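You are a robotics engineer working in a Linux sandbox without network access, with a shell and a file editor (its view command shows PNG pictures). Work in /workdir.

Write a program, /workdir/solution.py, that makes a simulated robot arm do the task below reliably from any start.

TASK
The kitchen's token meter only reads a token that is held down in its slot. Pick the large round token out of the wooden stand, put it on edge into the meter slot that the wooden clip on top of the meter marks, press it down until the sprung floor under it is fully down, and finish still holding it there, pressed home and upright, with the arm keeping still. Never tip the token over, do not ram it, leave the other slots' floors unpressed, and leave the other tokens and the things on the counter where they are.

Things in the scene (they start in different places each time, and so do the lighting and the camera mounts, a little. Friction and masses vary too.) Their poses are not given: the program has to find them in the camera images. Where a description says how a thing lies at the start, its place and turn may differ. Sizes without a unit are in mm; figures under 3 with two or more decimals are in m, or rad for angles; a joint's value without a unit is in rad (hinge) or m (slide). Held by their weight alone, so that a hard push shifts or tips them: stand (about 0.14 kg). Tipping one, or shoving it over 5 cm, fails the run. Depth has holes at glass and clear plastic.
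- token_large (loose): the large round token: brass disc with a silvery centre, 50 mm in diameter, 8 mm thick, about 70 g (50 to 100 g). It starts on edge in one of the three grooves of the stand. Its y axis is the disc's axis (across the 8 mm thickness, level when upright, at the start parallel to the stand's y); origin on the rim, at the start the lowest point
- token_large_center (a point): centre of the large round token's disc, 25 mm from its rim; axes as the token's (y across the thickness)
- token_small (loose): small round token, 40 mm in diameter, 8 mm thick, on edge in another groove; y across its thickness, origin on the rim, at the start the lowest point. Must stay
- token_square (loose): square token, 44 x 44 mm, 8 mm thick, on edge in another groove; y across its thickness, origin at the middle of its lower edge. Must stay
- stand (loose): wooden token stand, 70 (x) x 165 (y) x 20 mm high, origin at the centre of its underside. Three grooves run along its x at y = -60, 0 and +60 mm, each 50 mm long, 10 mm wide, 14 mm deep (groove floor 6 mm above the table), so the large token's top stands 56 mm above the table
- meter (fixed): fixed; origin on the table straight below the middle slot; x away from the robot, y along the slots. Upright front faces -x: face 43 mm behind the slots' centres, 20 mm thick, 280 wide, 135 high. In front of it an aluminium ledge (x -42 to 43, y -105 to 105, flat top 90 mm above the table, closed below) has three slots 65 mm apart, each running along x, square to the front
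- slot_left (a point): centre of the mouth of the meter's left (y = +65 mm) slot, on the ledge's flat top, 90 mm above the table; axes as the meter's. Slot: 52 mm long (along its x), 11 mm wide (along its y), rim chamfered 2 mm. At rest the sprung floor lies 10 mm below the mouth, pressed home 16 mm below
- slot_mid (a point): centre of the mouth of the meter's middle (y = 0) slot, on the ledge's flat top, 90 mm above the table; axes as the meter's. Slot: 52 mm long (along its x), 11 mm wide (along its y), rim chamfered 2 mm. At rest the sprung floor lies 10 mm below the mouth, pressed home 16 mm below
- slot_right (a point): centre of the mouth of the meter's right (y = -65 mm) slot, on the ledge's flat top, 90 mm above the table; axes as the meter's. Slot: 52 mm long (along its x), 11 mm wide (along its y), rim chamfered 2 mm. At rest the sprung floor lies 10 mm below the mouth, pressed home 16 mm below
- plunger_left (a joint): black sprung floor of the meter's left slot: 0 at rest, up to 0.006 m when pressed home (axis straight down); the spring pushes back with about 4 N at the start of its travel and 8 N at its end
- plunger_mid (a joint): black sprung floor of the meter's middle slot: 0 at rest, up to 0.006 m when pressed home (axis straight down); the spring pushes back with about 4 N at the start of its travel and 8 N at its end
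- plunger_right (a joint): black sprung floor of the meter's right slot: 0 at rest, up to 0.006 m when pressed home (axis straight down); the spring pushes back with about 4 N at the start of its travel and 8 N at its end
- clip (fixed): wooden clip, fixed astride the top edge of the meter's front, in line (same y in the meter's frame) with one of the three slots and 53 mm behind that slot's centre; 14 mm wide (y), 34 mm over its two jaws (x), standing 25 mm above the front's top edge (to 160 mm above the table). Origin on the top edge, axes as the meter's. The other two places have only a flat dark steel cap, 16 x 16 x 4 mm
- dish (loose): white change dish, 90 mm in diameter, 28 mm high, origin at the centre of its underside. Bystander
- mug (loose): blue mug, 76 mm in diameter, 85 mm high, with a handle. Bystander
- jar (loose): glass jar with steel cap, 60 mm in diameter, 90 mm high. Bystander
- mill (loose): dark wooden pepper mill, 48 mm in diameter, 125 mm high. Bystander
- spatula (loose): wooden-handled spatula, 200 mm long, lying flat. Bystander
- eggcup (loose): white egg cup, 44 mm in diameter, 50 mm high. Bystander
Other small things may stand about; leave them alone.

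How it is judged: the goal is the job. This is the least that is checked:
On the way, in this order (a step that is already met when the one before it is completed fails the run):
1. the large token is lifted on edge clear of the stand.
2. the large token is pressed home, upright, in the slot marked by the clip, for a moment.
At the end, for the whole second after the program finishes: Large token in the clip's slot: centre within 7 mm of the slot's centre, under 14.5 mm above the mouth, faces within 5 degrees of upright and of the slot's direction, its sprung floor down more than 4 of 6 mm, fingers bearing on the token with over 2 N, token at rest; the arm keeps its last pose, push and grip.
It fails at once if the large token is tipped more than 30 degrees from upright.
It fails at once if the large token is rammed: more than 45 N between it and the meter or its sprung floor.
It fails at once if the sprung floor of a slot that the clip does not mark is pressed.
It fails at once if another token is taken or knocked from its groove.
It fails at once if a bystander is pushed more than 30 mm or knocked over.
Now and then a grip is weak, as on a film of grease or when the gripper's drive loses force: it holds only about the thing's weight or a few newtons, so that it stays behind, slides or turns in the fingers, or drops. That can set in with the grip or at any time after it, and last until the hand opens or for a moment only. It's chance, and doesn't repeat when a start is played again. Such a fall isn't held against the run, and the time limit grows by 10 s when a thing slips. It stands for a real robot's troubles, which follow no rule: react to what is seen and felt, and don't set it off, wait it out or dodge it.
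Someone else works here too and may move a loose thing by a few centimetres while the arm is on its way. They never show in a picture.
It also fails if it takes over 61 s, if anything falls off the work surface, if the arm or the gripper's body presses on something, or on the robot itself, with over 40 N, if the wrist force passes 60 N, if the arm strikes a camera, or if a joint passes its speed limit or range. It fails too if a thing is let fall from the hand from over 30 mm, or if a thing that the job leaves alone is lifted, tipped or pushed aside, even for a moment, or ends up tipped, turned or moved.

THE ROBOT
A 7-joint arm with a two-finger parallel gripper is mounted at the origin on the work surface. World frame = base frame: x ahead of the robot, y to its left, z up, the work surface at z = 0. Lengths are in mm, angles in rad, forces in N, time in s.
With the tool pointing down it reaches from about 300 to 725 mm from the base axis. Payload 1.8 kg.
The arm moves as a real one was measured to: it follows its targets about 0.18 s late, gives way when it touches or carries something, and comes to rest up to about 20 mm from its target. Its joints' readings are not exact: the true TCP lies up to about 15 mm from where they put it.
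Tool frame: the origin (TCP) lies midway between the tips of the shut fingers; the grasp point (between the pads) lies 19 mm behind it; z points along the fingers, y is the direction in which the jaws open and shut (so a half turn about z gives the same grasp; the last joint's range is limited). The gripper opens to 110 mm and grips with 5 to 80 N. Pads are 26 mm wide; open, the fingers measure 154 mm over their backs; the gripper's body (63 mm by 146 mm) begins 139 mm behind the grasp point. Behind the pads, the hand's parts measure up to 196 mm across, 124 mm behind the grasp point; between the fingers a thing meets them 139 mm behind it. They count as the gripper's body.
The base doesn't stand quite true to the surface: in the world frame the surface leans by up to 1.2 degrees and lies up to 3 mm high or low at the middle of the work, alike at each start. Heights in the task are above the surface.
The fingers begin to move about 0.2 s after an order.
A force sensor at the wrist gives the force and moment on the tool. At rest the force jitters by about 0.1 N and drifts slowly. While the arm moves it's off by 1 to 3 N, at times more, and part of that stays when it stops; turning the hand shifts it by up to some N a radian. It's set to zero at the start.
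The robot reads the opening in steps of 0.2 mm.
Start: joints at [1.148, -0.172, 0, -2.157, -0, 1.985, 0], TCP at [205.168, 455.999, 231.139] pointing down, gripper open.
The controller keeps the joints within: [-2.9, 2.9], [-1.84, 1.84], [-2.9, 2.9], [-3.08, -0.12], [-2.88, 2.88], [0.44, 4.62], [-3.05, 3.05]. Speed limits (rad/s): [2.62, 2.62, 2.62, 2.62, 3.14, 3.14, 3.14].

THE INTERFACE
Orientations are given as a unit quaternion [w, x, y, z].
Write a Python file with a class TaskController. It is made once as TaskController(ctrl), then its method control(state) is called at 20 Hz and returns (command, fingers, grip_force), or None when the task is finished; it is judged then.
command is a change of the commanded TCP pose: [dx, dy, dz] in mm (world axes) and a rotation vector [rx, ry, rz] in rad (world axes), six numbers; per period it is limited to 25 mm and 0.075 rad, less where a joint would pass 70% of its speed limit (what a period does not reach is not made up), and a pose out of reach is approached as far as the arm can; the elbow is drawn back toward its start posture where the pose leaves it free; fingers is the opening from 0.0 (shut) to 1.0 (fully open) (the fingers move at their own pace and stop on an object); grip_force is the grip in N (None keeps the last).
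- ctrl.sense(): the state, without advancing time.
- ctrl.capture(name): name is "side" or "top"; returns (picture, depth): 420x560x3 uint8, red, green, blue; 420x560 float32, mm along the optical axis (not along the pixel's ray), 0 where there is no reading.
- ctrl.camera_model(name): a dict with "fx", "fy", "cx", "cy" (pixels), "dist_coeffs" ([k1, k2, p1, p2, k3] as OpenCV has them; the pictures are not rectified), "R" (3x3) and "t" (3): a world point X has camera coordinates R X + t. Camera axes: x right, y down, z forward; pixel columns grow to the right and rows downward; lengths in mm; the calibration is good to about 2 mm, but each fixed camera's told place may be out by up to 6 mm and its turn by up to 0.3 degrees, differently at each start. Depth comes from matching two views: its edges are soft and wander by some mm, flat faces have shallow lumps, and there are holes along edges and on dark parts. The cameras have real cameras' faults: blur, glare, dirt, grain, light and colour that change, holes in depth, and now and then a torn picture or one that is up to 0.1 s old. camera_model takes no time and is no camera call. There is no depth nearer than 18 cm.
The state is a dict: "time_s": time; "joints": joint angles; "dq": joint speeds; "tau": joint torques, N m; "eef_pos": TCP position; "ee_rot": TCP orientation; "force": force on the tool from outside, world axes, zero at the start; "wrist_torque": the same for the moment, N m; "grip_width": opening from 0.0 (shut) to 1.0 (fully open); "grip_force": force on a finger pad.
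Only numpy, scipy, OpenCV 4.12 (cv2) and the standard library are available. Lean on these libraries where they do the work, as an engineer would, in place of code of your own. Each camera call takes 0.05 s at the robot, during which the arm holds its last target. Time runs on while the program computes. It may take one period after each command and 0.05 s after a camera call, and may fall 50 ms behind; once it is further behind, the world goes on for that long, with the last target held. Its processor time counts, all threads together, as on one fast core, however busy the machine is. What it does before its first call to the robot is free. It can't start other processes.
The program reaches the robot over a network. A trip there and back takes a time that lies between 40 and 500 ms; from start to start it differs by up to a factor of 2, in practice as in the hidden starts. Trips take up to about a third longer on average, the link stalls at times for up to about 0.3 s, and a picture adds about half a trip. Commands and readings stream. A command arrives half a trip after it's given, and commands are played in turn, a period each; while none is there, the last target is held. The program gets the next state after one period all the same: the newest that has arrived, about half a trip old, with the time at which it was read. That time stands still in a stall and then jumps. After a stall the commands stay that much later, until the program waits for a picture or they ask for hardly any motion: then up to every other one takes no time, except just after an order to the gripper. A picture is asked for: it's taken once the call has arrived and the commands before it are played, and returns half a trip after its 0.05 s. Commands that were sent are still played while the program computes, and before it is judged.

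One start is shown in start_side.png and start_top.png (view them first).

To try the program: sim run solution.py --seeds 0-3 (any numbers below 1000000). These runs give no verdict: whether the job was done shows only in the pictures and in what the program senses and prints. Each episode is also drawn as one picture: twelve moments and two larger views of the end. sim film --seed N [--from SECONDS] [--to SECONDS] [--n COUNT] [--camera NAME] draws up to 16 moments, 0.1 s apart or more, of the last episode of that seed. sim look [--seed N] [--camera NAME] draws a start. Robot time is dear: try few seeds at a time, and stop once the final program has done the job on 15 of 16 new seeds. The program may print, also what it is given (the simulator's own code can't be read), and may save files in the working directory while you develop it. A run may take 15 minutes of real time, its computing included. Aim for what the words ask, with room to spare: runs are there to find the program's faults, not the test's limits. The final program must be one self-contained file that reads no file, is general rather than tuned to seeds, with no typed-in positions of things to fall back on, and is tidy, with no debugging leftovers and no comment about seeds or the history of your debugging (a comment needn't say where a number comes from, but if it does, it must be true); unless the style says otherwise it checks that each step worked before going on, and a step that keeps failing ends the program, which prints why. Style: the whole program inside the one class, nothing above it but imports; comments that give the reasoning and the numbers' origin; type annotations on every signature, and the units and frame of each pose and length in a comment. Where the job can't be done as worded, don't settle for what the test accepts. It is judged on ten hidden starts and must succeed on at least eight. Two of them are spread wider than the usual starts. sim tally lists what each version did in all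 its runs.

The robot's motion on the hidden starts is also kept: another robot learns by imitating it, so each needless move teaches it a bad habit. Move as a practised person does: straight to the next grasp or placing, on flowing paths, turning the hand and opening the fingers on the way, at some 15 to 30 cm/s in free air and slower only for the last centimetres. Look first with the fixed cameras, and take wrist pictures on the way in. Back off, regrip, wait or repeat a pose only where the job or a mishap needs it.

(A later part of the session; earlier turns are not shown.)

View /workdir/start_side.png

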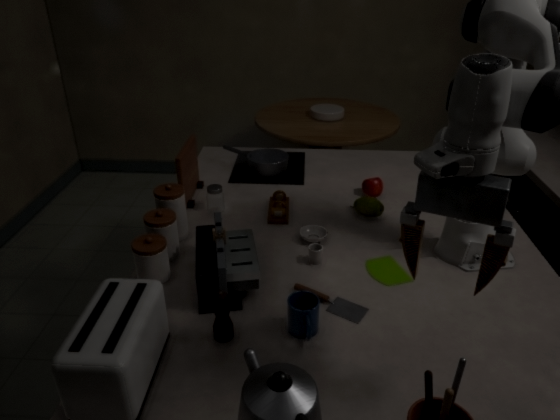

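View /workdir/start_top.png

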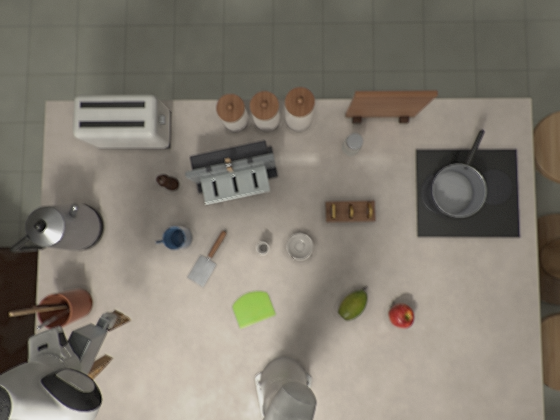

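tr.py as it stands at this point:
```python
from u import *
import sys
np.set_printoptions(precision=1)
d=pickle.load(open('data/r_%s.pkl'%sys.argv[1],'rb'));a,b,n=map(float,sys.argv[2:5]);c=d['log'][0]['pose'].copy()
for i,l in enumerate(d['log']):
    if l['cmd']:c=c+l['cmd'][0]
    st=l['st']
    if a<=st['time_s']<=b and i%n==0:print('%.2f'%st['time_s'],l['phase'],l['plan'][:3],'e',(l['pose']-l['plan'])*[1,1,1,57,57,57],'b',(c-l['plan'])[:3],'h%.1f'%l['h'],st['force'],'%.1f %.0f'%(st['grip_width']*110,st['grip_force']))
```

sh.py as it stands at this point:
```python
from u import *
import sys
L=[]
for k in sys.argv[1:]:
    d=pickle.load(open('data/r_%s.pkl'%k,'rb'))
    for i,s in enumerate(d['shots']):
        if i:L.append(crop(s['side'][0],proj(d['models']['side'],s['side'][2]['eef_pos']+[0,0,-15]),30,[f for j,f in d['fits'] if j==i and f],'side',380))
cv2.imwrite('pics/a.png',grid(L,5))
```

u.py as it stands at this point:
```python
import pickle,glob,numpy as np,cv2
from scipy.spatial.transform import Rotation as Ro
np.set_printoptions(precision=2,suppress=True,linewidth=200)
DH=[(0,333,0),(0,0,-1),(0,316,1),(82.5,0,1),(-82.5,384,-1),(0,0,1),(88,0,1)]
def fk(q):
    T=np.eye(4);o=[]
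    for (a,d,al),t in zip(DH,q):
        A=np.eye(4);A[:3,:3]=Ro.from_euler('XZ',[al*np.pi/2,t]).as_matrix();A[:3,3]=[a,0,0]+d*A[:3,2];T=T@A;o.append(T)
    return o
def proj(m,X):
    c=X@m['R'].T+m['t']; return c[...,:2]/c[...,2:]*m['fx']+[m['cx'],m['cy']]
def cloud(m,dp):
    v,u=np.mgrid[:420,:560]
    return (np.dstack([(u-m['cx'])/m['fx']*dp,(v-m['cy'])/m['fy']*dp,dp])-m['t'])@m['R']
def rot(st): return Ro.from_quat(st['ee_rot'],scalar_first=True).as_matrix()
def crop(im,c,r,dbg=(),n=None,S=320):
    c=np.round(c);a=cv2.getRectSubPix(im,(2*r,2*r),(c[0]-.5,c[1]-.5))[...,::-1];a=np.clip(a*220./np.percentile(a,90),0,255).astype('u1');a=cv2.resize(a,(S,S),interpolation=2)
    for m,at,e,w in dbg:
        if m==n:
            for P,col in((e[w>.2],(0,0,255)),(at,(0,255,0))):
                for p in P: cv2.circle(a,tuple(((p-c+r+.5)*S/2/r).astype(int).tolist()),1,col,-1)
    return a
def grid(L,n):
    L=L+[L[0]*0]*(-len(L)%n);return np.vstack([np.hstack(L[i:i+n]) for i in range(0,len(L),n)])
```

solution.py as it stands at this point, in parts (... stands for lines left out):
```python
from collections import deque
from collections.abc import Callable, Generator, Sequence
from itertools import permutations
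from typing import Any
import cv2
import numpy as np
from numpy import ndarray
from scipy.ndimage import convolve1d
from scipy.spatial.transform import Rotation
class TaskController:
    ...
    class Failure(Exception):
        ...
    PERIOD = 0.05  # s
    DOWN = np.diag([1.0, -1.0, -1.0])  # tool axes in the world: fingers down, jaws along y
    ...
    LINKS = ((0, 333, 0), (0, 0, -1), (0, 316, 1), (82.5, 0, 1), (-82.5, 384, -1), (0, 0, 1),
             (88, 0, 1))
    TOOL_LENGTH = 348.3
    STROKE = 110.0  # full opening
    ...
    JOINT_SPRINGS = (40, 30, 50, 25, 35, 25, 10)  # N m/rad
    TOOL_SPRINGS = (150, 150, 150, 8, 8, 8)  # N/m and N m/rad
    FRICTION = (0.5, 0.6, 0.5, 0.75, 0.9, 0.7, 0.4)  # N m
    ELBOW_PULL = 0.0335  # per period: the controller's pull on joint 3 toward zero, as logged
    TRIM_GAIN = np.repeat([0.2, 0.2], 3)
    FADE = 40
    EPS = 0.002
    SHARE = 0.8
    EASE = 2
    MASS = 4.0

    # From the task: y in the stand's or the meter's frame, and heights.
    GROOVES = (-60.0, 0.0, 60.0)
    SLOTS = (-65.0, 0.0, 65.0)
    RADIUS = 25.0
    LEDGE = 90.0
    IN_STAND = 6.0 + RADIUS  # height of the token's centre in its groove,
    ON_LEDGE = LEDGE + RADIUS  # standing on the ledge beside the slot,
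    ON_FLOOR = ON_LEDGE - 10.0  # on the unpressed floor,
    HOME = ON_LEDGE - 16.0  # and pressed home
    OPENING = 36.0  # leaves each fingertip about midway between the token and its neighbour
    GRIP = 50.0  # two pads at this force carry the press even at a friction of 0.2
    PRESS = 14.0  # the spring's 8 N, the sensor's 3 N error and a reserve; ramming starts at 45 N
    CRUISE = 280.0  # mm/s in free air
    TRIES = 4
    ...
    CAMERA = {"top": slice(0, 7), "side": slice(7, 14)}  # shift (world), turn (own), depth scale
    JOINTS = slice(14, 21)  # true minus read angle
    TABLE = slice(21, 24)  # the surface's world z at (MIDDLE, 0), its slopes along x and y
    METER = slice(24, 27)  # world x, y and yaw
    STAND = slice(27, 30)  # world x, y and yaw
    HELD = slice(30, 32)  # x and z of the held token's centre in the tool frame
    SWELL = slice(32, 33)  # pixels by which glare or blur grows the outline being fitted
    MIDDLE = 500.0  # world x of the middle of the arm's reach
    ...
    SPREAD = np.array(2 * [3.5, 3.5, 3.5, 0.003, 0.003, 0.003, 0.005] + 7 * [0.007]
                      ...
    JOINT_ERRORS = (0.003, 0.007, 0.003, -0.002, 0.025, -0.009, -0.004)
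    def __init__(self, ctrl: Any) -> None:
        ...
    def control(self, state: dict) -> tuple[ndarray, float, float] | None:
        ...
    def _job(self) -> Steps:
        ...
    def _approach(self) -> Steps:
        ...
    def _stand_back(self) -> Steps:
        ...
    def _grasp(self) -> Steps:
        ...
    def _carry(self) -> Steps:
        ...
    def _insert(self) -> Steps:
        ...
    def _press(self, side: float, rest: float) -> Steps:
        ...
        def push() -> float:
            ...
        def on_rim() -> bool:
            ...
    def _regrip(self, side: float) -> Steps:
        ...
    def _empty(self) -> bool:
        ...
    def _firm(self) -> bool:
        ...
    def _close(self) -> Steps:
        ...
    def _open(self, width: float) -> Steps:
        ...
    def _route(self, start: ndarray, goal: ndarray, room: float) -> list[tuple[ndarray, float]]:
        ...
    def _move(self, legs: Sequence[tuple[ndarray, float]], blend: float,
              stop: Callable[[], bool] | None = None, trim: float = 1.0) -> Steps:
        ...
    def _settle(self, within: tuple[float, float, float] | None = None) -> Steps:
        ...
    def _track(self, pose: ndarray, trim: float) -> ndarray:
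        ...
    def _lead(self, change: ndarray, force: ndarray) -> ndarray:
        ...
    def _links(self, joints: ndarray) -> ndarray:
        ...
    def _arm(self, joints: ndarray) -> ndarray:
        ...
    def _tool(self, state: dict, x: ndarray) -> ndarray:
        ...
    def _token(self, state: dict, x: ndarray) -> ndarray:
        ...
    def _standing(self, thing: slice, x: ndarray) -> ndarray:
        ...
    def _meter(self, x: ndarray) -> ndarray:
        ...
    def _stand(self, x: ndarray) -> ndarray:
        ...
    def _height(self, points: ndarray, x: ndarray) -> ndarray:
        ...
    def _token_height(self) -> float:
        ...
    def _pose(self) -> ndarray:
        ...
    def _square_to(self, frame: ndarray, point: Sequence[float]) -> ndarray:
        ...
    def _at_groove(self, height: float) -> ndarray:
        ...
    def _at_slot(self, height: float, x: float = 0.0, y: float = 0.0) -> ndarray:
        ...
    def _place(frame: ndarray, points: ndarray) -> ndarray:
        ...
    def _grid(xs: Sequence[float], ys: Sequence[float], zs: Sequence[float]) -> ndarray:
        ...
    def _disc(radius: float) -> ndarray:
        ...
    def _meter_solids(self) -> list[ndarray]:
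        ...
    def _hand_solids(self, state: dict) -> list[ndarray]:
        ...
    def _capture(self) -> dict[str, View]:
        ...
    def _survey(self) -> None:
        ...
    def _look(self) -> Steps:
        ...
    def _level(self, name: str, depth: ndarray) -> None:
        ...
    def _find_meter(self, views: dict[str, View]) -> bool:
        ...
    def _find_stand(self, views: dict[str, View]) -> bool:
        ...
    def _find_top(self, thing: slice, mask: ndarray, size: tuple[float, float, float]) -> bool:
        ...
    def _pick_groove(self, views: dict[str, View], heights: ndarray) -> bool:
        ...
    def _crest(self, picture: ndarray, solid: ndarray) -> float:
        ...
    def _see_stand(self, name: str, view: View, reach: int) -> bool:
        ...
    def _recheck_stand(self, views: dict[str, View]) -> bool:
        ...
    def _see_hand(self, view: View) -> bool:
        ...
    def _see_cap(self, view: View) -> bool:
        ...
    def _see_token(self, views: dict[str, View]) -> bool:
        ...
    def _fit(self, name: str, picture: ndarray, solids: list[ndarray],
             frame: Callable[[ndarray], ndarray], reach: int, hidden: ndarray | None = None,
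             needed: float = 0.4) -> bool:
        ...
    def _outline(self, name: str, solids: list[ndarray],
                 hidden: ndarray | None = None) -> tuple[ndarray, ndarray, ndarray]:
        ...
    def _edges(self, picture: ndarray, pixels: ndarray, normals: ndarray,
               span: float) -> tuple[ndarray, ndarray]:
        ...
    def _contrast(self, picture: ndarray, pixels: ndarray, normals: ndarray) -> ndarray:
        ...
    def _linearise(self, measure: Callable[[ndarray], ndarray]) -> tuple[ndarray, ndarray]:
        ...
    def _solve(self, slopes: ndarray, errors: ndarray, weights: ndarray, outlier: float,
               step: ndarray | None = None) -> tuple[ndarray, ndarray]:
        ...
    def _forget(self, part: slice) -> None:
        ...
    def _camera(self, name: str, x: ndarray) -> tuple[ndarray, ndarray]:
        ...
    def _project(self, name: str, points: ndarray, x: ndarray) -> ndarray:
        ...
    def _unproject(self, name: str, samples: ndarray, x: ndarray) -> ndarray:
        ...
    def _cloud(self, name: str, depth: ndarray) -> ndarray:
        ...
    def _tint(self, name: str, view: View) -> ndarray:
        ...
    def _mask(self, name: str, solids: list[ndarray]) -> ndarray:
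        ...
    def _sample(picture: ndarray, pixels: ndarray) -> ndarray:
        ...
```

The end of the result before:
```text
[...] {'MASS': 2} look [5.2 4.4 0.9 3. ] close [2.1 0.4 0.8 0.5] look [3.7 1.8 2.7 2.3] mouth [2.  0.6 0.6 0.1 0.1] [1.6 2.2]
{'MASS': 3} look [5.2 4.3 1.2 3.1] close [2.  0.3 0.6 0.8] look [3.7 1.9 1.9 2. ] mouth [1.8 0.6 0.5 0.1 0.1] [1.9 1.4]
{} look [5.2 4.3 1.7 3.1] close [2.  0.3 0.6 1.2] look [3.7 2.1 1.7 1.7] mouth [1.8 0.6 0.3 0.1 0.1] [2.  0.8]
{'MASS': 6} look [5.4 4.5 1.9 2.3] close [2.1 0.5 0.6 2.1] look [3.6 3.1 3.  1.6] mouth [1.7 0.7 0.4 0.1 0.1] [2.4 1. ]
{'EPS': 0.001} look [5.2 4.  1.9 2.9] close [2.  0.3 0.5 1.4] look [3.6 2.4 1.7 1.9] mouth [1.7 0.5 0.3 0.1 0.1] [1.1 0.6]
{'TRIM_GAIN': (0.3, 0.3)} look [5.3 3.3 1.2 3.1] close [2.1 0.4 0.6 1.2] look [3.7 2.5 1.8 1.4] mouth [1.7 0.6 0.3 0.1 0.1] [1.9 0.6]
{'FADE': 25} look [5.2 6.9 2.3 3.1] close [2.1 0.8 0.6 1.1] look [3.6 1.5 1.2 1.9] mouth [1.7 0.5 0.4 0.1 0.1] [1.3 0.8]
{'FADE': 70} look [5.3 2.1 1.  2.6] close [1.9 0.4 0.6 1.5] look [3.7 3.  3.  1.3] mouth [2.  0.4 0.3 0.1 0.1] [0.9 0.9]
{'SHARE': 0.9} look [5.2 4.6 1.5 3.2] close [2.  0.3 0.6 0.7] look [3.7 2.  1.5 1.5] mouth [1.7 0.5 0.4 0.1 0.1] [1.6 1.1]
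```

```bash
cd /workdir; sed -i 's/MASS = 4.0/MASS = 3.5/; s/EPS = 0.002/EPS = 0.0015/; s/SHARE = 0.8$/SHARE = 0.85/' solution.py
cat > probe.txt <<'E'
    def _job(s):
        yield from super()._job()
        s.say('home');s.load=0
        yield from s._move([(s._at_slot(106.5),20)],.3,trim=0)
        for i in range(25):yield s._track(s.plan[-1],1.*(i>8))
        for sg in(1,-1):
            s.phase='probe'
            yield from s._move([(s._at_slot(106.5,y=sg*13),20)],.2,trim=0)
            for i in range(14):yield s._track(s.plan[-1],0)
            s.say('wall%d'%sg)
E
cat solution.py wrap.txt probe.txt > dbg.py; sim run dbg.py --seeds 0-5 | sed 's/(forces smoothed.*limit)//' | grep -v -e printed: -e drawn
```

```text
seed 0: ran (22.26 s, 0.43 s of it while the program computed)
  peaks : {'wrist_N': 20.62, 'joint_speed': 0.16}
    5.6 grasp [-3.6  9.2 80.5] [-1.6  0.8 -0.1] F [ 0.2 -0.5 -0.2] w36.1 g0 [0. 0.] 0.77/0 0.73/3 1.00/0 1.00/0 1.00/1 0.74/0 0.80/1 0.94/2 1.00/0
    7.8 close [ 0.3 -0.1 32.4] [-0.2 -0.   0. ] F [ 0.3 -0.6 -0.1] w36.1 g0 [0. 0.]
    8.3 carry [-0.3  3.7 31.9] [0.  0.  0.3] F [ 0.5 -0.8  0.6] w5.7 g50 [0. 0.]
    11.4 press [  1.7  -5.6 127. ] [ 0.  -0.  -0.2] F [ 0.5 -0.7 -0.7] w5.7 g50 [-0.8 -0. ] 0.82/1 0.96/6 0.89/0
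    13.5 mouth [  1.6   0.2 114.9] [ 0.  -0.1 -0.1] F [ 0.4 -0.1 -0.5] w5.7 g50 [-0.8 -0. ]
    The token is held pressed home.
    15.0 home [ 1.   0.3 97.5] [ 0.  -0.1 -0.1] F [-0.6 -0.6 20. ] w5.7 g50 [-0.8 -0. ]
    18.5 wall1 [ -3.6   1.2 106. ] [-0.6  0.6  0.2] F [-0.1 -5.  -0.3] w5.7 g50 [-0.8 -0. ]
    20.8 wall-1 [  0.3  -3.  105.4] [ 0.8 -0.1 -0. ] F [ 1.6  2.6 -0.8] w5.7 g50 [-0.8 -0. ]
    20.8 end id 120187 [  0.3  -3.  105.4] [ 0.8 -0.1 -0. ] F [ 1.6  2.6 -0.8] w5.7 g50 [-0.8 -0. ]
seed 1: ran (23.55 s, 0.46 s of it while the program computed)
  peaks : {'wrist_N': 20.61, 'joint_speed': 0.2}
    6.2 grasp [ 8.5  7.7 82.7] [-0.1 -0.6  1.4] F [-0.2 -0.1 -0.1] w36.1 g0 [0. 0.] 0.71/0 0.64/0 0.93/0 0.99/1 0.93/2 0.79/0 0.85/1 0.79/1 0.94/0
    8.7 close [ 1.7  0.2 30.6] [-0.1  0.1  0.1] F [-0.4  0.1 -0.1] w36.1 g0 [0. 0.]
    9.3 carry [ 0.8 -0.7 29.6] [-0.   0.   0.1] F [-0.1  0.2  0.3] w5.7 g50 [0. 0.]
    12.9 press [  1.   -4.5 126.6] [-0.2  0.4 -0.1] F [-0.  -0.2 -0.8] w5.7 g50 [0. 0.] 0.86/0 0.94/0 0.21/1!
    14.8 mouth [ -2.8  -0.9 115.9] [-0.1  0.   0. ] F [-0.2 -0.1 -0.7] w5.7 g50 [0. 0.]
    The token is held pressed home.
    16.3 home [-1.7 -0.  96.5] [ 0.   0.3 -0.2] F [-2.6 -0.2 19.6] w5.7 g50 [0. 0.]
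    19.8 wall1 [ -1.1   0.7 104.8] [-0.1  0.1 -0.3] F [ 1.2 -5.9 -0. ] w5.7 g50 [0. 0.]
    22.1 wall-1 [ -0.6  -3.4 105.1] [ 0.8  0.  -0.3] F [-1.   3.7 -0.8] w5.7 g50 [0. 0.]
    22.1 end id 121876 [ -0.6  -3.4 105.1] [ 0.8  0.  -0.3] F [-1.   3.7 -0.8] w5.7 g50 [0. 0.]
seed 2: ran (24.79 s, 0.45 s of it while the program computed)
  peaks : {'wrist_N': 23.49, 'joint_speed': 0.19}
    6.4 grasp [ 6.2  8.  80.7] [-1.2 -0.6  0.4] F [-0.2 -0.6 -0.4] w36.1 g0 [0. 0.] 0.66/0 0.78/1 0.87/2 0.99/2 0.82/2 0.79/3 0.82/1 0.75/1 0.84/0
    9.5 close [ 1.1 -0.2 30.7] [-0.  -0.2  0.2] F [-0.  -0.1  0.1] w36.1 g0 [0. 0.]
    10.1 carry [ 2.3 -0.3 31.8] [-0.  -0.2  0.1] F [-0.1 -0.3  0.3] w5.7 g50 [0. 0.]
    13.5 press [  0.2  -4.  127.2] [ 0.1  0.5 -0.1] F [ 0.1 -0.5 -0.2] w5.7 g50 [-2.1 -0. ] 0.81/0 0.94/1 0.88/0
    16.0 mouth [ -1.9  -1.1 115.4] [-0.   0.1 -0. ] F [-0.3 -0.5 -0.6] w5.7 g50 [-2.1 -0. ]
    The token is held pressed home.
    17.5 home [-0.2 -0.1 97.9] [-0.   0.  -0.1] F [-2.2 -0.4 21.9] w5.7 g50 [-2.1 -0. ]
    21.0 wall1 [ -2.    1.7 106.6] [-0.4  0.4  0.1] F [-0.3 -5.3 -0.4] w5.7 g50 [-2.1 -0. ]
    23.2 wall-1 [  0.4  -2.7 105.1] [ 0.8  0.  -0.1] F [ 0.6  3.3 -0.7] w5.7 g50 [-2.1 -0. ]
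    23.2 end id 122578 [  0.4  -2.7 105.1] [ 0.8  0.  -0.1] F [ 0.6  3.3 -0.7] w5.7 g50 [-2.1 -0. ]
seed 3: ran (21.91 s, 0.42 s of it while the program computed)
  peaks : {'wrist_N': 20.53, 'joint_speed': 0.21}
    5.5 grasp [ 1.2  0.8 81. ] [-1.   0.3 -0.3] F [-0.  -0.1 -0.6] w36.1 g0 [0. 0.] 0.76/0 0.76/0 0.98/0 0.94/0 0.86/0 0.85/0 0.87/0 0.81/0 0.86/0
    7.4 close [ 0.3 -0.4 31.9] [-0.2  0.1 -0.1] F [-0.   0.  -0.6] w36.1 g0 [0. 0.]
    8.0 carry [ 0.4  0.6 31.6] [-0.1  0.1  0. ] F [-0.2 -0.4  0.1] w5.7 g50 [0. 0.]
    11.2 press [  2.6  -4.  126.2] [ 0.1  0.1 -0.1] F [ 0.2 -0.  -0.5] w5.7 g50 [-0.5  0.6] 0.77/0 0.98/1 0.74/0
    13.0 mouth [ -1.7  -1.1 115.3] [-0.1  0.1 -0.2] F [ 0.  -0.2 -0.8] w5.7 g50 [-0.5  0.6]
    The token is held pressed home.
    14.5 home [-0.1 -0.4 98.3] [-0.  -0.  -0.1] F [-1.5 -0.3 19.5] w5.7 g50 [-0.5  0.6]
    18.1 wall1 [ -2.4   2.8 105.5] [-0.2  0.2  0.1] F [ 0.5 -4.6 -0.5] w5.7 g50 [-0.5  0.6]
    20.4 wall-1 [ -1.4  -1.5 105.3] [ 0.9  0.3 -0. ] F [-0.9  3.8 -0.3] w5.7 g50 [-0.5  0.6]
    20.4 end id 124207 [ -1.4  -1.5 105.3] [ 0.9  0.3 -0. ] F [-0.9  3.8 -0.3] w5.7 g50 [-0.5  0.6]
seed 4: ran (23.59 s, 0.33 s of it while the program computed)
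  peaks : {'wrist_N': 17.75, 'joint_speed': 0.25}
    6.3 grasp [ 4.8  7.1 80.4] [-0.4 -0.9  0.5] F [-0.6 -0.1 -0.1] w36.1 g0 [0. 0.] 0.86/0 0.73/2 0.95/0 0.97/1 1.00/1 0.79/0 0.86/0 0.79/3 0.94/0
    9.1 close [ 0.2 -1.1 29.6] [-0.1  0.   0. ] F [-0.5  0.4  0.2] w36.1 g0 [0. 0.]
    9.6 carry [ 1.9 -0.9 31.5] [-0.2 -0.1  0.1] F [-0.5  0.6  0.5] w5.7 g50 [0. 0.]
    13.1 press [  1.2   0.  125. ] [0.1 0.8 0. ] F [ 0.1  0.6 -0.9] w5.7 g50 [-0.6  0.6] 0.86/1 0.96/1 0.61/0
    14.9 mouth [ -2.2  -1.5 115.2] [-0.   0.1 -0.2] F [ 0.3  0.3 -0.8] w5.7 g50 [-0.6  0.6]
    The token is held pressed home.
    16.4 home [-1.  -0.5 97.7] [-0.   0.1 -0.1] F [-1.9  0.3 17.1] w5.7 g50 [-0.6  0.6]
    19.9 wall1 [ -3.5   2.3 105.2] [-0.5  0.5  0.1] F [-0.8 -4.3 -0.6] w5.7 g50 [-0.6  0.6]
    22.2 wall-1 [  0.7  -2.1 104.6] [ 0.8 -0.  -0.1] F [ 0.5  3.8 -0.5] w5.7 g50 [-0.6  0.6]
    22.2 end id 122005 [  0.7  -2.1 104.6] [ 0.8 -0.  -0.1] F [ 0.5  3.8 -0.5] w5.7 g50 [-0.6  0.6]
seed 5: ran (31.73 s, 0.35 s of it while the program computed)
  peaks : {'wrist_N': 25.72, 'joint_speed': 0.19}
    6.2 grasp [ 5.4  5.6 79.5] [-1.  -0.6 -0.4] F [ 0.2 -0.4 -0.4] w36.1 g0 [0. 0.] 0.69/2 0.85/1 0.93/0 0.96/2 1.00/1 0.73/0 0.78/0 0.81/1 0.89/1
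    10.1 close [-0.6 -0.9 29.9] [ 0.   0.2 -0.1] F [ 0.5 -0.   0. ] w36.1 g0 [0. 0.]
    10.8 carry [-0.8  0.2 28.2] [ 0.   0.2 -0. ] F [ 0.2 -0.   0.1] w5.7 g50 [0. 0.]
    14.2 press [  2.6  -5.9 130.9] [ 0.2  0.5 -0.2] F [ 0.2  0.2 -0.6] w5.7 g50 [ 0.4 -3.7] 0.91/1 0.67/11 0.94/1
    17.7 mouth [ -3.   -1.2 115.5] [-0.   0.1 -0.1] F [-0.  -0.4 -1.3] w5.7 g50 [ 0.4 -3.7]
    19.0 slid [-1.8 -0.6 96.6] [-0.   0.2 -0.1] F [-2.8 -0.8 21. ] w5.7 g50 [ 0.4 -3.7]
    The grip gave way; renewing it in the slot.
    22.1 close [ -1.7  -0.5 104.2] [ 0.   0.1 -0. ] F [ 0.3  0.  -0.1] w13.9 g0 [0. 0.]
    22.7 press [  1.    0.3 105. ] [ 0.1 -0.2 -0. ] F [ 0.2 -0.3  0.3] w5.7 g50 [0.  1.7]
    22.7 mouth [  1.    0.3 105. ] [ 0.1 -0.2 -0. ] F [ 0.2 -0.3  0.3] w5.7 g50 [0.  1.7]
    The token is held pressed home.
    24.4 home [ 0.6  0.1 97.6] [-0.  0.  0.] F [-1.2 -0.7 24.2] w5.7 g50 [0.  1.7]
    27.9 wall1 [ -1.1   1.3 105.9] [-0.9  0.2  0.4] F [ 1.  -5.6 -1.1] w5.7 g50 [0.  1.7]
    30.2 wall-1 [  1.2  -3.1 105. ] [ 0.3 -0.2  0.2] F [ 0.7  3.1 -1.1] w5.7 g50 [0.  1.7]
    30.2 end id 121731 [  1.2  -3.1 105. ] [ 0.3 -0.2  0.2] F [ 0.7  3.1 -1.1] w5.7 g50 [0.  1.7]
6 run
```

```bash
cd /workdir; python3 tr.py 121731 5.5 19 3 | cut -c1-135; python3 sh.py 121876 121731 122005 124207 122578
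cat > sh2.py <<'E'
from u import *
import sys
L=[]
for k in sys.argv[1:]:
    d=pickle.load(open('data/r_%s.pkl'%k,'rb'))
    for j,f in d['fits']:
        if j and f and f[0]=='top':L.append(crop(d['shots'][j]['top'][0],f[1].mean(0),28,[f],'top',380))
cv2.imwrite('pics/a.png',np.vstack([cv2.imread('pics/a.png'),grid(L,5)]))
E
python3 sh2.py 121876 121731 122005 120187 122578
```

View /workdir/pics/a.png

```text
5.59  [ 543.8 -232.1   82.8] e [-27.9  60.3  15.   -0.   -0.5   4.9] b [ 3.1 -6.7  0.7] h97.1 [ 1.5  0.4 -0.7] 36.1 0
5.72  [ 544.9 -234.3   82.3] e [-18.1  39.4  10.5  -0.3  -0.6   3.1] b [ 1.9 -9.1  1.8] h91.9 [0.9 0.8 0.4] 36.1 0
5.89  [ 545.  -234.4   82.3] e [-6.1 18.1  4.1 -0.7 -0.6  1.3] b [ -0.8 -12.    3.9] h85.2 [ 0.1 -0.9  0.3] 36.1 0
6.04  [ 545.  -234.4   82.3] e [ 1.7  7.4 -0.6 -0.9 -0.6  0.4] b [ -3.2 -14.    5.8] h80.4 [ 1.3 -1.  -0.4] 36.1 0
6.19  [ 545.  -234.4   82.3] e [ 5.8  1.9 -2.4 -1.  -0.6  0.2] b [ -6.  -13.9  10.2] h78.5 [ 0.4 -0.9 -0.4] 36.1 0
7.07 grasp [ 545.  -234.6   81.4] e [ 4.9 -0.5  3.9 -0.1 -0.  -0. ] b [ -8.4 -12.5   3.4] h84.4 [ 0.2 -0.  -0.2] 36.1 0
7.22 grasp [ 545.5 -236.6   73.4] e [ 4.5  1.7 11.9 -0.   0.  -0.3] b [ -9.3 -13.8  -5.7] h84.4 [ 0.3 -0.3 -0.2] 36.1 0
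7.37 grasp [ 546.  -238.5   62.1] e [ 3.8  3.6 23.   0.   0.  -0.6] b [ -7.8 -11.4  -3.7] h84.2 [ 0.7 -0.2  0.2] 36.1 0
7.53 grasp [ 546.1 -238.8   52.9] e [ 1.5  3.8 28.5 -0.1  0.1 -0.5] b [ -8.  -11.8  -2.9] h80.5 [ 0.1 -0.3  1. ] 36.1 0
7.67 grasp [ 546.2 -238.8   43.9] e [-0.9  3.  27.  -0.1 -0.  -0.5] b [ -7.7 -12.3  -3.1] h69.9 [-0.   0.2 -0.2] 36.1 0
7.82 grasp [ 546.3 -238.9   35.5] e [-3.   0.  24.1 -0.1  0.1 -0.4] b [ -6.6 -12.3  -2.1] h58.7 [-0.1 -0.3 -0.7] 36.1 0
7.97 grasp [ 546.4 -238.9   32. ] e [-3.9 -2.6 18.1 -0.   0.1 -0.4] b [ -5.5 -12.5  -0. ] h49.2 [ 0.8  0.1 -0.1] 36.1 0
8.10 grasp [ 546.4 -238.9   31.9] e [-3.3 -3.2 10.7 -0.1  0.1 -0.4] b [ -5.3 -11.2  -0.8] h41.8 [ 0.3 -0.1  0. ] 36.1 0
8.27 grasp [ 546.4 -238.9   31.9] e [-1.7 -2.6  2.6 -0.1 -0.  -0.3] b [ -4.5 -10.6   0.4] h33.6 [ 0.5  0.1 -0.7] 36.1 0
8.40 grasp [ 546.4 -238.9   31.9] e [-0.4 -1.1 -0.5 -0.1 -0.1 -0.1] b [ -5.5 -10.3   2.5] h30.5 [ 0.5 -0.  -0.7] 36.1 0
8.57 grasp [ 546.4 -238.9   31.9] e [ 0.7  1.6 -0.9 -0.  -0.1  0.2] b [ -6.5 -10.6   5.7] h30.1 [0.8 0.2 0. ] 36.1 0
8.72 grasp [ 546.4 -238.9   31.9] e [ 1.4  3.6 -1.1 -0.  -0.1  0.5] b [ -6.5 -11.6   8.1] h29.9 [ 0.8 -0.  -0.3] 36.1 0
8.85 grasp [ 546.4 -238.9   31.9] e [ 1.5  4.3 -1.4 -0.  -0.   0.6] b [ -6.2 -12.9   8.9] h29.6 [ 0.4 -0.3  0.2] 36.1 0
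9.03 grasp [ 546.4 -238.9   31.9] e [ 1.2  3.4 -1.6 -0.  -0.   0.6] b [ -6.3 -13.5   9.3] h29.4 [0.1 0.  0. ] 36.1 0
9.18 grasp [ 546.4 -238.9   31.9] e [ 2.1  1.6 -0.5 -0.1 -0.1  0.5] b [ -7.8 -13.2   9. ] h30.5 [0.3 0.1 0.2] 36.1 0
9.28 grasp [ 546.4 -238.9   31.9] e [ 2.8  0.5  0.7 -0.  -0.2  0.3] b [-11.6 -11.9   6.9] h31.7 [ 0.2 -0.2  0. ] 36.1 0
9.47 grasp [ 546.4 -238.9   31.9] e [ 3.4 -1.   1.9 -0.  -0.2  0.2] b [-12.  -12.    4.7] h32.9 [ 0.1 -0.3  0.1] 36.1 0
9.62 grasp [ 546.4 -238.9   31.9] e [ 3.2 -1.4  1.9 -0.  -0.2  0.1] b [-11.5 -12.3   3.2] h32.9 [ 0.4 -0.  -0.1] 36.1 0
9.78 grasp [ 546.4 -238.9   31.9] e [ 2.9 -1.5  1.7 -0.  -0.1  0. ] b [-11.8 -12.    2.8] h32.7 [ 0.3 -0.1  0. ] 36.1 0
9.93 grasp [ 546.4 -238.9   31.9] e [ 2.  -1.6  1.  -0.  -0.  -0.1] b [-12.2 -11.7   2.7] h32.0 [0.5 0.2 0.3] 36.1 0
10.07 grasp [ 546.4 -238.9   31.9] e [-0.2 -1.1 -0.7  0.   0.2 -0.1] b [-11.8 -11.5   3. ] h30.3 [ 0.2 -0.4  0.1] 36.1 0
10.22 close [ 546.4 -238.9   31.9] e [-1.1 -0.6 -2.   0.   0.2 -0.1] b [-11.8 -11.5   3. ] h29.0 [ 0.4 -0.1 -0.2] 36.1 0
10.37 close [ 546.4 -238.9   31.9] e [-1.3 -0.3 -2.6  0.   0.2 -0.1] b [-11.8 -11.4   3. ] h28.4 [ 0.4 -0.2 -0.2] 36.1 0
10.47 close [ 546.4 -238.9   31.9] e [-1.2 -0.1 -2.8  0.   0.2 -0.1] b [-11.7 -11.4   3. ] h28.2 [0.3 0.  0. ] 36.1 0
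10.68 close [ 546.4 -238.9   31.9] e [-0.8 -0.  -2.8  0.   0.2 -0.1] b [-11.7 -11.4   3. ] h28.2 [ 0.3 -0.2 -0. ] 26.9 0
10.82 carry [ 546.4 -238.9   31.9] e [-0.8  0.2 -2.8  0.   0.2 -0. ] b [-11.8 -11.3   3.8] h28.2 [ 0.2 -0.   0.1] 5.7 50
10.95 carry [ 546.4 -238.9   32.5] e [-0.8  0.2 -3.4  0.   0.2 -0. ] b [-12.9 -10.7   7.3] h28.2 [ 0.4 -0.1  0.1] 5.7 50
11.12 carry [ 546.4 -238.9   36.7] e [-0.8  0.2 -7.6  0.   0.2 -0. ] b [-11.5 -11.2  11.6] h28.2 [ 0.3 -0.1 -0. ] 5.7 50
11.28 carry [ 546.5 -238.5   47.6] e [ -0.8  -0.2 -18.4   0.    0.2  -0. ] b [ -7.9 -11.7  13.7] h28.3 [ 0.7 -0.1 -0.5] 5.7 50
11.42 carry [ 547.8 -233.2   63.9] e [ -1.9  -5.5 -34.3   0.    0.1   0.1] b [-5.8 -5.2 12.4] h28.7 [ 0.3  0.1 -0.9] 5.7 50
11.57 carry [ 552.  -216.1   81. ] e [ -4.9 -22.8 -47.8   0.   -0.1   0.6] b [-9.4  1.5  8.8] h32.4 [ 0.7 -0.1 -1.2] 5.7 50
11.72 carry [ 559.4 -185.9   96.8] e [-12.  -52.  -54.6   0.1  -0.2   1.4] b [-11.4   1.    7.9] h41.2 [-0.1 -0.3 -1.5] 5.7 50
11.86 carry [ 568.6 -148.8  111.6] e [-19.1 -85.5 -56.8   0.2  -0.1   2.3] b [-13.1  -4.1   8.5] h53.9 [-0.1 -2.  -0.7] 5.7 50
12.01 carry [ 578.1 -110.6  126. ] e [ -25.2 -109.9  -55.3    0.4   -0.1    3.2] b [-14.1  -6.9   8.3] h69.9 [ 0.4 -1.1 -0.9] 5.7 50
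12.18 carry [587.6 -71.9 138.2] e [ -29.  -119.7  -50.     0.6    0.1    3.6] b [-14.7  -7.1   6.7] h87.5 [ 0.9 -1.4  0.3] 5.7 50
12.31 carry [597.4 -32.5 145.6] e [ -32.7 -129.   -43.8    0.6    0.2    3.9] b [-14.9  -7.2   5.5] h101.1 [ 0.2  0.9 -0.7] 5.7 50
12.47 carry [607.4   7.9 148.3] e [ -36.7 -130.6  -31.2    0.5    0.3    3.9] b [-10.5  -8.7   7.3] h116.5 [ 1.3  0.5 -0.9] 5.7 50
12.57 carry [617.3  47.9 148.2] e [ -42.8 -145.6  -22.     0.4    0.4    4.2] b [ -7.  -11.1   4.8] h125.7 [ 0.6 -0.3 -1.2] 5.7 50
12.78 carry [626.9  82.2 145.8] e [ -42.8 -126.    -4.8    0.3    0.6    3.8] b [ -6.2 -16.3   3.7] h140.7 [ 1.1 -0.6  0.1] 5.7 50
12.93 carry [635.5 103.2 140.2] e [ -45.  -108.     9.2    0.2    0.6    3.4] b [ -1.9 -20.1   1.2] h149.3 [ 0.3 -0.4 -0.7] 5.7 50
13.05 carry [642.5 110.5 133.4] e [-43.6 -83.4  20.2   0.    0.6   2.9] b [ -0.4 -18.4   2.2] h153.6 [-0.2  0.6 -0.5] 5.7 50
13.22 carry [646.6 111.  128.9] e [-34.9 -44.   21.8  -0.1   0.7   1.8] b [  0.7 -14.1   3.6] h150.7 [-0.1  1.4 -1.7] 5.7 50
13.38 carry [648.1 110.9 127.3] e [-25.8 -20.4  15.4  -0.4   0.7   1. ] b [  2.  -11.    3.6] h142.8 [ 0.1  1.4 -0.5] 5.7 50
13.51 carry [648.3 110.8 127.1] e [-18.5  -8.8   7.6  -0.5   0.9   0.6] b [  3.2 -10.1   7.1] h134.7 [ 0.5 -0.  -0.7] 5.7 50
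13.67 carry [648.3 110.8 127.1] e [-11.   -2.8   1.1  -0.3   0.9   0.4] b [ 3.3 -9.1 11.4] h128.2 [ 0.2 -0.1 -1.4] 5.7 50
13.81 carry [648.3 110.8 127.1] e [-6.  -1.1 -1.3 -0.3  0.9  0.4] b [ 1.3 -8.2 10.6] h125.8 [ 0.7 -0.2 -1.2] 5.7 50
13.97 carry [648.3 110.8 127.1] e [-2.4 -2.6 -0.8 -0.2  0.7  0.3] b [-1.4 -8.2  8.9] h126.2 [ 0.1 -0.2 -1.1] 5.7 50
14.12 carry [648.3 110.8 127.1] e [ 0.8 -3.6  2.1 -0.1  0.3 -0. ] b [-2.1 -7.8  8.1] h129.1 [-0.1  0.  -0.5] 5.7 50
15.09 press [647.9 111.9 124.3] e [ 2.5 -1.9  2.7  0.3  0.2 -0.3] b [-2.5 -7.8  9.5] h130.9 [ 0.1 -0.2 -0.7] 5.7 50
15.22 press [647.2 113.4 120.1] e [ 3.2 -3.4  6.9  0.3  0.2 -0.3] b [-2.  -8.7 10.8] h130.9 [ 0.2 -0.3 -0.7] 5.7 50
15.38 press [647.2 113.4 120.1] e [ 2.9 -2.9  6.7  0.2  0.2 -0.2] b [-2.1 -8.5 12.2] h130.7 [ 0.3 -0.5 -1.1] 5.7 50
15.53 press [647.2 113.4 120.1] e [ 2.1 -0.7  5.7  0.1  0.2  0. ] b [-2.6 -8.1 11.5] h129.7 [-0.   0.1 -1.1] 5.7 50
15.69 press [647.2 113.4 120.1] e [1.7 1.4 4.4 0.  0.2 0.1] b [-2.7 -9.6 11.3] h128.4 [ 0.5 -0.2 -1. ] 5.7 50
15.82 press [647.2 113.4 120.1] e [ 1.9  1.8  3.8 -0.   0.1  0.1] b [ -3.2 -10.5  10.9] h127.7 [ 0.4 -0.2 -0.8] 5.7 50
15.97 press [647.2 113.4 120.1] e [ 2.1  0.3  3.  -0.1  0.   0. ] b [-3.8 -9.9  9.7] h126.9 [ 0.2 -0.5 -0.6] 5.7 50
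16.14 press [647.2 113.4 120.1] e [ 2.4 -1.6  2.2 -0.1 -0.  -0.2] b [-4.3 -9.   9.4] h126.1 [ 0.2 -0.2 -0.7] 5.7 50
16.29 press [647.2 113.4 120.1] e [ 2.3 -2.8  1.6 -0.   0.  -0.4] b [-4.8 -8.3  9.5] h125.6 [ 0.7 -0.3 -0.8] 5.7 50
16.44 press [647.2 113.4 120.1] e [ 2.  -2.9  0.6  0.   0.  -0.5] b [-5.2 -7.9  9.4] h124.6 [ 0.4 -0.4 -0.9] 5.7 50
16.59 press [647.2 113.4 120.1] e [ 1.5 -2.2 -0.3  0.   0.  -0.4] b [-5.5 -7.5  9.5] h123.7 [ 0.5 -0.1 -1.2] 5.7 50
16.69 press [647.2 113.4 120.1] e [ 1.2 -1.4 -0.7  0.   0.  -0.4] b [-5.6 -7.3  9.7] h123.3 [ 0.4  0.  -0.8] 5.7 50
16.86 press [647.2 113.4 119.7] e [ 0.8 -0.4 -0.3  0.   0.  -0.3] b [-6.  -7.4  8.6] h123.3 [ 0.3 -0.4 -0.6] 5.7 50
17.03 press [647.2 113.4 115.6] e [ 0.3  0.   4.1  0.   0.  -0.2] b [-4.5 -7.2  4.2] h123.6 [ 0.3 -0.2 -0.6] 5.7 50
17.18 press [647.3 113.4 111.1] e [ 0.   0.2  8.8 -0.   0.  -0.2] b [-3.8 -7.1  4.2] h123.8 [ 0.5 -0.2 -0.8] 5.7 50
17.34 press [647.3 113.3 106.6] e [-0.4  0.2 13.  -0.   0.  -0.1] b [-3.7 -7.1  4.3] h123.5 [ 0.5 -0.2  0. ] 5.7 50
17.48 press [647.4 113.3 102.1] e [-1.9 -0.3 14.5 -0.   0.1 -0.1] b [-3.2 -6.9  4.3] h120.5 [ 0.4 -0.6 -0.9] 5.7 50
17.62 press [647.4 113.3  97.6] e [-3.1 -0.7 15.3 -0.   0.1 -0.1] b [-2.2 -6.6  4.3] h116.8 [ 0.2 -0.4 -0.8] 5.7 50
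17.77 mouth [647.4 113.3  95.1] e [-3.4 -0.9 13.7 -0.   0.1 -0. ] b [ 0.3 -6.   7.3] h112.7 [ 0.4  0.  -1.4] 5.7 50
17.94 mouth [647.4 113.3  95.1] e [-3.1 -0.8  8.7 -0.   0.1 -0. ] b [ 0.2 -6.   1.6] h107.7 [ 0.4 -0.6 -1.1] 5.7 50
18.07 mouth [647.4 113.3  95.1] e [-2.5 -0.6  4.6 -0.   0.  -0. ] b [-2.2 -6.4 -7.1] h103.6 [ 0.1 -0.5  1.5] 5.7 50
18.23 mouth [647.4 113.3  95.1] e [-1.8 -0.4  3.9  0.  -0.1 -0. ] b [ -4.6  -6.8 -15.8] h102.9 [-0.8 -0.5  3.4] 5.7 50
18.38 mouth [647.4 113.3  95.1] e [-1.7 -0.3  3.8  0.  -0.1 -0. ] b [ -7.1  -7.2 -24.4] h102.9 [-0.5 -0.2  3.5] 5.7 50
18.53 mouth [647.4 113.3  95.1] e [-1.9 -0.4  1.3 -0.   0.  -0.1] b [ -9.6  -7.6 -33. ] h100.4 [ 0.9 -0.6  4.8] 5.7 50
18.68 mouth [647.4 113.3  95.1] e [-1.7 -0.3 -2.  -0.   0.1 -0.1] b [-12.2  -8.  -41.7] h97.0 [-2.5 -0.7 11.2] 5.7 50
18.84 mouth [647.4 113.3  95.1] e [-1.8 -0.4 -2.1 -0.   0.1 -0.1] b [-14.1  -8.4 -48.1] h96.9 [-2.6 -0.8 15.2] 5.7 50
18.99 mouth [647.4 113.3  95.1] e [-1.8 -0.4 -2.3 -0.   0.1 -0.1] b [-14.5  -8.4 -49.1] h96.7 [-3.4 -1.1 19.5] 5.7 50
```

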